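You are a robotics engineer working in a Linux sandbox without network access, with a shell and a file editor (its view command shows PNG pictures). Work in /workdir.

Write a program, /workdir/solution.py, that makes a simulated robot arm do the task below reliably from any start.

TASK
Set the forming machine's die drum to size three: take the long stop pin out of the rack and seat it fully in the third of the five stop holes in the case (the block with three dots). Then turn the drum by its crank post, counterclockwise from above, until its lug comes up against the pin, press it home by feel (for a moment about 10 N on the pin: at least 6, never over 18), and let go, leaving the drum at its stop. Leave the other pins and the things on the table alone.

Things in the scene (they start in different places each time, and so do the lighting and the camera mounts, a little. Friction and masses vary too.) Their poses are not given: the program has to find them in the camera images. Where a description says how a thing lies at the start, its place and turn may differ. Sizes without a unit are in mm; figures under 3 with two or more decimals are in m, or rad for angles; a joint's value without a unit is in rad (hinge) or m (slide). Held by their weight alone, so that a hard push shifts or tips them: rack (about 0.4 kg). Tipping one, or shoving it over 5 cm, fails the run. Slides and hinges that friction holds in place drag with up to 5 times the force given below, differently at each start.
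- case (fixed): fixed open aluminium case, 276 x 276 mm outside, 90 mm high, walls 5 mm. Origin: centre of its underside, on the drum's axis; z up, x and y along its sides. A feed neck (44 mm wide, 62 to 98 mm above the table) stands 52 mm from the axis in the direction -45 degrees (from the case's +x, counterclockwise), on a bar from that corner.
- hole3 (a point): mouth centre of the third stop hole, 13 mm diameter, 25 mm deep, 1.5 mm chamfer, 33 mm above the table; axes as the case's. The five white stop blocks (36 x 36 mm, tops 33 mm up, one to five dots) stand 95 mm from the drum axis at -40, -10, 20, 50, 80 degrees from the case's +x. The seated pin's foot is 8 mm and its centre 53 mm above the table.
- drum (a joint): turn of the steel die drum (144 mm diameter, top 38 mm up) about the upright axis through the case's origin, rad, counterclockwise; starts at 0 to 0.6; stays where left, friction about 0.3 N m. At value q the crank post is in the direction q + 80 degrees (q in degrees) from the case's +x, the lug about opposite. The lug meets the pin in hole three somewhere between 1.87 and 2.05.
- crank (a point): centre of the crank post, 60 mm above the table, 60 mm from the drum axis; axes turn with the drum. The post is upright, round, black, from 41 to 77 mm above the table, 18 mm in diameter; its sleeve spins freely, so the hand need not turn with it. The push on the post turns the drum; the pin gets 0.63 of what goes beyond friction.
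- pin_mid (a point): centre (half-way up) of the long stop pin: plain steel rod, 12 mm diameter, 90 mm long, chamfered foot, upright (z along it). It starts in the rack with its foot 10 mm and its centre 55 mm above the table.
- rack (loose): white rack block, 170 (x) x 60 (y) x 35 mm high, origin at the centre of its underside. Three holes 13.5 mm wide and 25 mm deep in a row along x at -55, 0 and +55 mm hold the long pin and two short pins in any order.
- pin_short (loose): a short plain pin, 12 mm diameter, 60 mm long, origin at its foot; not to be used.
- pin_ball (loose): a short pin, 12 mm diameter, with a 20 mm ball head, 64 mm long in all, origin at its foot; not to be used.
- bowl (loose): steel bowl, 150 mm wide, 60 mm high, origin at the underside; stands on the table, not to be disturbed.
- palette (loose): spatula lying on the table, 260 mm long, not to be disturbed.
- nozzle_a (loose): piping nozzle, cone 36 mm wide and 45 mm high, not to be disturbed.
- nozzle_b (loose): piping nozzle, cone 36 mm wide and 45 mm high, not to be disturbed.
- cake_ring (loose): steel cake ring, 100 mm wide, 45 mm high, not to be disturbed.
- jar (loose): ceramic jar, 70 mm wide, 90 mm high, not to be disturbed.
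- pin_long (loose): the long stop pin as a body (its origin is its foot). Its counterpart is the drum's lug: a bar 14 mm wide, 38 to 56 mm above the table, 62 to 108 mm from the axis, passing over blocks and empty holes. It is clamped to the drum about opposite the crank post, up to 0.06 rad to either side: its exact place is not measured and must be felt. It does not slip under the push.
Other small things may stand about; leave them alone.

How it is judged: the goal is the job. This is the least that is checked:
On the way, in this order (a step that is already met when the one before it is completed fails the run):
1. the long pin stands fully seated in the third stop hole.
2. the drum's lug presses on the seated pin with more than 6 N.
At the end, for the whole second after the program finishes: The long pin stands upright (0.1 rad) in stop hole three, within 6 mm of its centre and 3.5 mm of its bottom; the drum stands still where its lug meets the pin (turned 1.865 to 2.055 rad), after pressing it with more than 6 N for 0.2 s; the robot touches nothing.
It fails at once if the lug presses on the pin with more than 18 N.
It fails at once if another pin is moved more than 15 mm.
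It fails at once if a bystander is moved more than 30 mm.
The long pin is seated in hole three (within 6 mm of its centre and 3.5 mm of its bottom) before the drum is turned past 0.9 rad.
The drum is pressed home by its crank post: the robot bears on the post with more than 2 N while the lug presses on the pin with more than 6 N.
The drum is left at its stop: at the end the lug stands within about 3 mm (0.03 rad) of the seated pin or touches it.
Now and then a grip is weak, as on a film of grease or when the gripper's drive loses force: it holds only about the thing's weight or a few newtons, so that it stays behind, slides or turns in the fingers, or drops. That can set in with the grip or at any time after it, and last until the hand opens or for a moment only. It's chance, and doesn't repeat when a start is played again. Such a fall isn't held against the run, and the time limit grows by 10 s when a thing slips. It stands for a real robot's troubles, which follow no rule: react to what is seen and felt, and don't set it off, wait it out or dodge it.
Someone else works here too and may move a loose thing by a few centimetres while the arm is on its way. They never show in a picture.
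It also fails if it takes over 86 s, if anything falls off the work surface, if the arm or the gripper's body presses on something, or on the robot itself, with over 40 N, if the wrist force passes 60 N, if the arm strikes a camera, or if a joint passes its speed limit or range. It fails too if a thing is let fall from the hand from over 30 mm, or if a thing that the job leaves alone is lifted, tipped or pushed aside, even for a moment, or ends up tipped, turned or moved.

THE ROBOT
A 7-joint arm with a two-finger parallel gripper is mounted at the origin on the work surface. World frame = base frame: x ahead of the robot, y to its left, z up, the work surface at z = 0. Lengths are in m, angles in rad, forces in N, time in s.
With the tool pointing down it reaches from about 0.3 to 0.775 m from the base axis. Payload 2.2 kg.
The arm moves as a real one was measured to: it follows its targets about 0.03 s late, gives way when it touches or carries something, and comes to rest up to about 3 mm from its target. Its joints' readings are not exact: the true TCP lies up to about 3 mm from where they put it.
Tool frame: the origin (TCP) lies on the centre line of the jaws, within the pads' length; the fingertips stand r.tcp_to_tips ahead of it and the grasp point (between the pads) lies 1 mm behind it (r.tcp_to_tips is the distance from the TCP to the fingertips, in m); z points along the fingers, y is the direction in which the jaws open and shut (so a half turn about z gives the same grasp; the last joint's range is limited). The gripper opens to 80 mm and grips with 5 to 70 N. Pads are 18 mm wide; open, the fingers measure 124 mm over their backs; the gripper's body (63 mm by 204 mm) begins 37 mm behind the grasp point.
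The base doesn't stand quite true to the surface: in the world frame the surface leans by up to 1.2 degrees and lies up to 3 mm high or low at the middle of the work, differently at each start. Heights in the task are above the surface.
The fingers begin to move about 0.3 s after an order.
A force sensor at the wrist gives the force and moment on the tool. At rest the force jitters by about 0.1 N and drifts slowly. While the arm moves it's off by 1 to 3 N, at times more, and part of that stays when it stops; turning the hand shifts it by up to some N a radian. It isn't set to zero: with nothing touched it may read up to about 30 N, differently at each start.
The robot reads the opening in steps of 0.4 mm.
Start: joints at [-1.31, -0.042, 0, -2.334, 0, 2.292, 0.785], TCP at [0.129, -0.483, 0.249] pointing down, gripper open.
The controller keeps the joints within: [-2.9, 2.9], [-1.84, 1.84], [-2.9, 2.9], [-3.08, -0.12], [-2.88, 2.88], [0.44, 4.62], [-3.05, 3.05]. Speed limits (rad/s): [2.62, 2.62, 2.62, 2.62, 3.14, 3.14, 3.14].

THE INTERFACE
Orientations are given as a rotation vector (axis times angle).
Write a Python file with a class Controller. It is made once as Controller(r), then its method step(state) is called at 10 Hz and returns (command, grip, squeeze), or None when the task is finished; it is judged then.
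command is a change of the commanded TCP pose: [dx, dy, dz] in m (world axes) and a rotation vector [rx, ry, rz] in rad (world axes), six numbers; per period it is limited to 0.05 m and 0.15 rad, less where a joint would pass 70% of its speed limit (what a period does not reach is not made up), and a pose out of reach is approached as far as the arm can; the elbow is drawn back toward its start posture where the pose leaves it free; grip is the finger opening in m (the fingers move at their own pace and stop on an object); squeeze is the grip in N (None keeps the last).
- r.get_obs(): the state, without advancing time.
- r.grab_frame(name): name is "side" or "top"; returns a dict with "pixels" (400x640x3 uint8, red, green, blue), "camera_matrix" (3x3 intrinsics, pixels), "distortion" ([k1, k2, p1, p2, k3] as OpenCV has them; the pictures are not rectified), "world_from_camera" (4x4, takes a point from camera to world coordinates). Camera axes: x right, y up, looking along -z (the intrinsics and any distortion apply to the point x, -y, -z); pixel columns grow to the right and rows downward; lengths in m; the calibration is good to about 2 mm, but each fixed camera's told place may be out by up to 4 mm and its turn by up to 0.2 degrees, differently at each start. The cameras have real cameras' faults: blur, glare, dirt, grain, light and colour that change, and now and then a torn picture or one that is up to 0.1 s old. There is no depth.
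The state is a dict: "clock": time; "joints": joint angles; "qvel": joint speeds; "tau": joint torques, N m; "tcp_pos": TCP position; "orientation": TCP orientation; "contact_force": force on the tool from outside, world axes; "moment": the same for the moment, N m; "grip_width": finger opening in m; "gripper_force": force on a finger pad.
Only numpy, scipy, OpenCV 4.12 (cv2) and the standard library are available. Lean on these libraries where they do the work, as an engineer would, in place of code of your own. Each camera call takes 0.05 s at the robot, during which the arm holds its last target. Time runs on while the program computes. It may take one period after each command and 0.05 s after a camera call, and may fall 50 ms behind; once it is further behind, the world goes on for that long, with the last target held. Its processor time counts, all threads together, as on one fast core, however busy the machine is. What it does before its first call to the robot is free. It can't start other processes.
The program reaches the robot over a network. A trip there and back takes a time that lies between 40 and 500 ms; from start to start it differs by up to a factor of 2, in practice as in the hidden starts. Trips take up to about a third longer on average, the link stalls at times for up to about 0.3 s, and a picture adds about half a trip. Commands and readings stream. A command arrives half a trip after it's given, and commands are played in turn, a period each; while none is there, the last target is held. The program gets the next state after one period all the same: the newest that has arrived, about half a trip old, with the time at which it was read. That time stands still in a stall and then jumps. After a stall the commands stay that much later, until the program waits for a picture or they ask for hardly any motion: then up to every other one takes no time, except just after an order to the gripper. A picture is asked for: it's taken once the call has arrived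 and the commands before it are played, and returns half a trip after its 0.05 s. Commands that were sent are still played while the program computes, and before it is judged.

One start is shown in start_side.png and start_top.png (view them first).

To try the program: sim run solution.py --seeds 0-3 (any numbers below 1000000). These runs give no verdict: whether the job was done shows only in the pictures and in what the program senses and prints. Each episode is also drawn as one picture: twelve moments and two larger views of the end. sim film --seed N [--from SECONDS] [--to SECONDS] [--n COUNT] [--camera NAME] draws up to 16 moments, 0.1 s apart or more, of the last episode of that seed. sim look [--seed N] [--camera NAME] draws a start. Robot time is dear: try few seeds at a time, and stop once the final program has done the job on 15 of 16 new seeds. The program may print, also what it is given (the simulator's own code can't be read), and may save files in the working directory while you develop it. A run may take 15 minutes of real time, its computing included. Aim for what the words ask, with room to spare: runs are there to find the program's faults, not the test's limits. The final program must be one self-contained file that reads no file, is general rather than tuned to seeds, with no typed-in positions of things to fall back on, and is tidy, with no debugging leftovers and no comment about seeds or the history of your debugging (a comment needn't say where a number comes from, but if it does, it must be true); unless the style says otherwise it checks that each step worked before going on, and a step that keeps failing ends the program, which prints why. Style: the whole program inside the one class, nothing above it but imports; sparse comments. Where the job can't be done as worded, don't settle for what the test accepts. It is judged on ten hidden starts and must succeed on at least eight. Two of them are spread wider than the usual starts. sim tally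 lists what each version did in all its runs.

View /workdir/start_side.png

View /workdir/start_top.png

```bash
cd /workdir; ls -la; sim --help; nproc; python3 -c "import cv2,scipy,numpy;print(cv2.__version__,scipy.__version__,numpy.__version__)"; python3 -c "import matplotlib"
```

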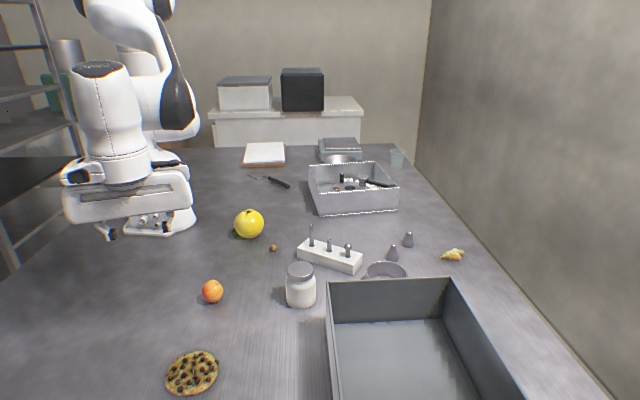

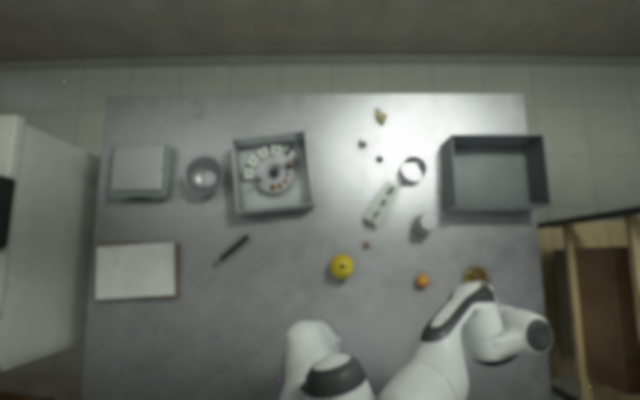

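```text
total 560
drwxr-xr-x  3 agent agent   4096 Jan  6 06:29 .
drwxr-xr-x 23 root  root    4096 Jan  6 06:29 ..
drwxr-xr-x  2 agent agent   4096 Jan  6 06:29 pics
-rw-r--r--  1 agent agent 313312 Jan  1  1970 start_side.png
-rw-r--r--  1 agent agent 242176 Jan  1  1970 start_top.png
usage: sim [-h] {run,look,film,tally} ...

positional arguments:
  {run,look,film,tally}

options:
  -h, --help            show this help message and exit
4
4.12.0 1.16.1 2.3.5
Traceback (most recent call last):
  File "<string>", line 1, in <module>
    import matplotlib
ModuleNotFoundError: No module named 'matplotlib'
```

```bash
cd /workdir; for c in run look film tally; do sim $c --help; done; ls pics; sim tally
```

```bash
cd /workdir; python3 -c "
import cv2
a=cv2.imread('start_top.png');b=cv2.imread('start_side.png')
print(a.shape)
A=cv2.resize(a[110:250,210:440],None,fx=6,fy=6,interpolation=cv2.INTER_CUBIC)
B=cv2.resize(b[150:290,240:470],None,fx=6,fy=6,interpolation=cv2.INTER_CUBIC)
cv2.imwrite('/tmp/z.png',cv2.vconcat([A,B]))"
```

View /tmp/z.png

```text
usage: sim run [-h] [--seeds SEEDS] [--film] program

positional arguments:
  program

options:
  -h, --help     show this help message and exit
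  --seeds SEEDS
  --film
usage: sim look [-h] [--seed SEED] [--camera CAMERA]

options:
  -h, --help       show this help message and exit
  --seed SEED
  --camera CAMERA
usage: sim film [-h] [--seed SEED] [--from START] [--to STOP] [--n N]
                [--camera CAMERA]

options:
  -h, --help       show this help message and exit
  --seed SEED
  --from START
  --to STOP
  --n N
  --camera CAMERA
usage: sim tally [-h] [program]

positional arguments:
  program

options:
  -h, --help  show this help message and exit
no runs yet
```

```text
(400, 640, 3)
```

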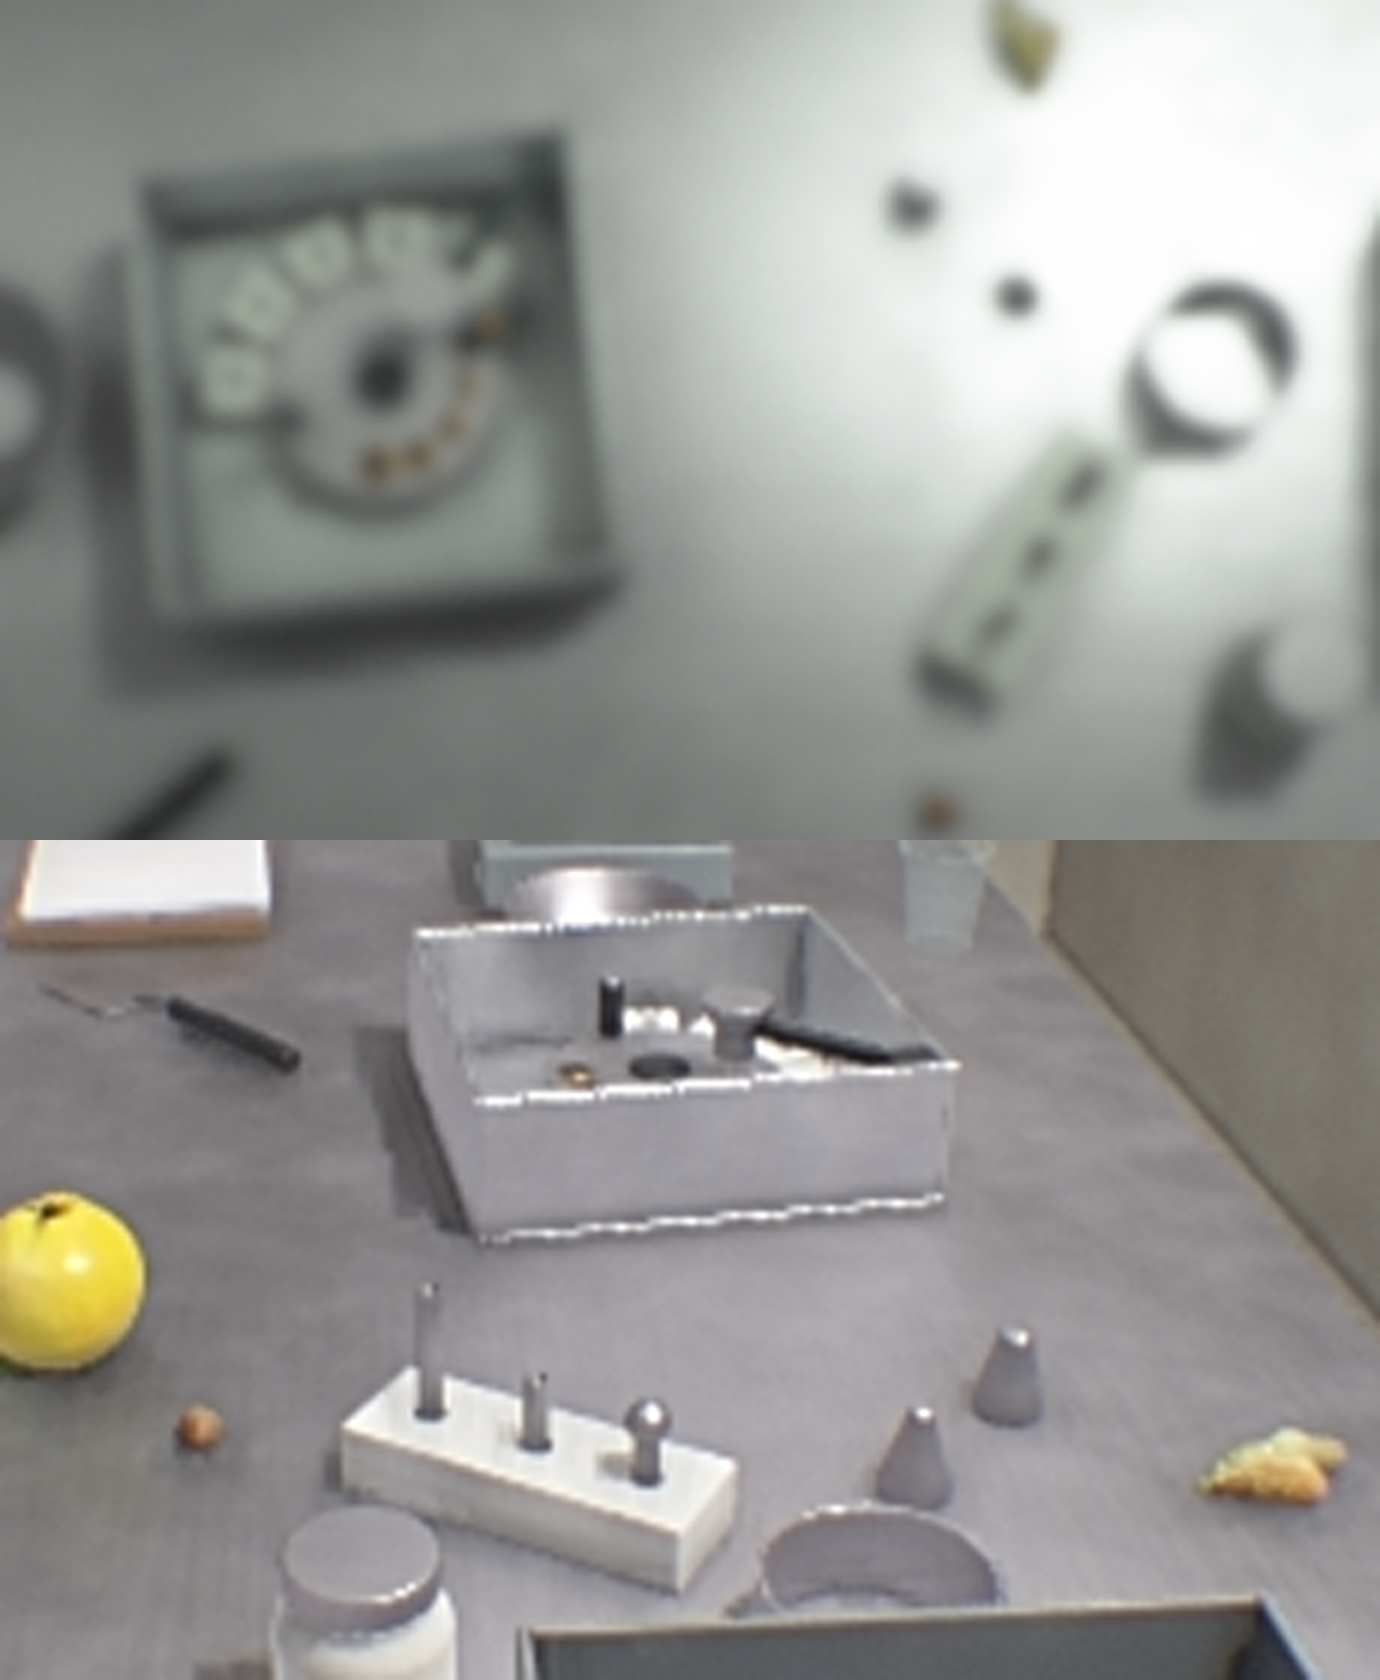

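```bash
cd /workdir; time sim look --seed 1; sim look --seed 2 --camera top; ls -la pics; python3 -c "
import cv2,glob
for f in glob.glob('pics/*'): print(f,cv2.imread(f).shape)"
```

```text
picture: /workdir/pics/look_1.png
picture: /workdir/pics/look_2.png
total 560
drwxr-xr-x 2 agent agent   4096 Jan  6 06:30 .
drwxr-xr-x 3 agent agent   4096 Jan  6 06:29 ..
-rw-r--r-- 1 agent agent 298757 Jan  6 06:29 look_1.png
-rw-r--r-- 1 agent agent 266235 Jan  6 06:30 look_2.png
pics/look_1.png (400, 640, 3)
pics/look_2.png (400, 640, 3)

real	0m10.387s
user	0m0.049s
sys	0m0.040s
```

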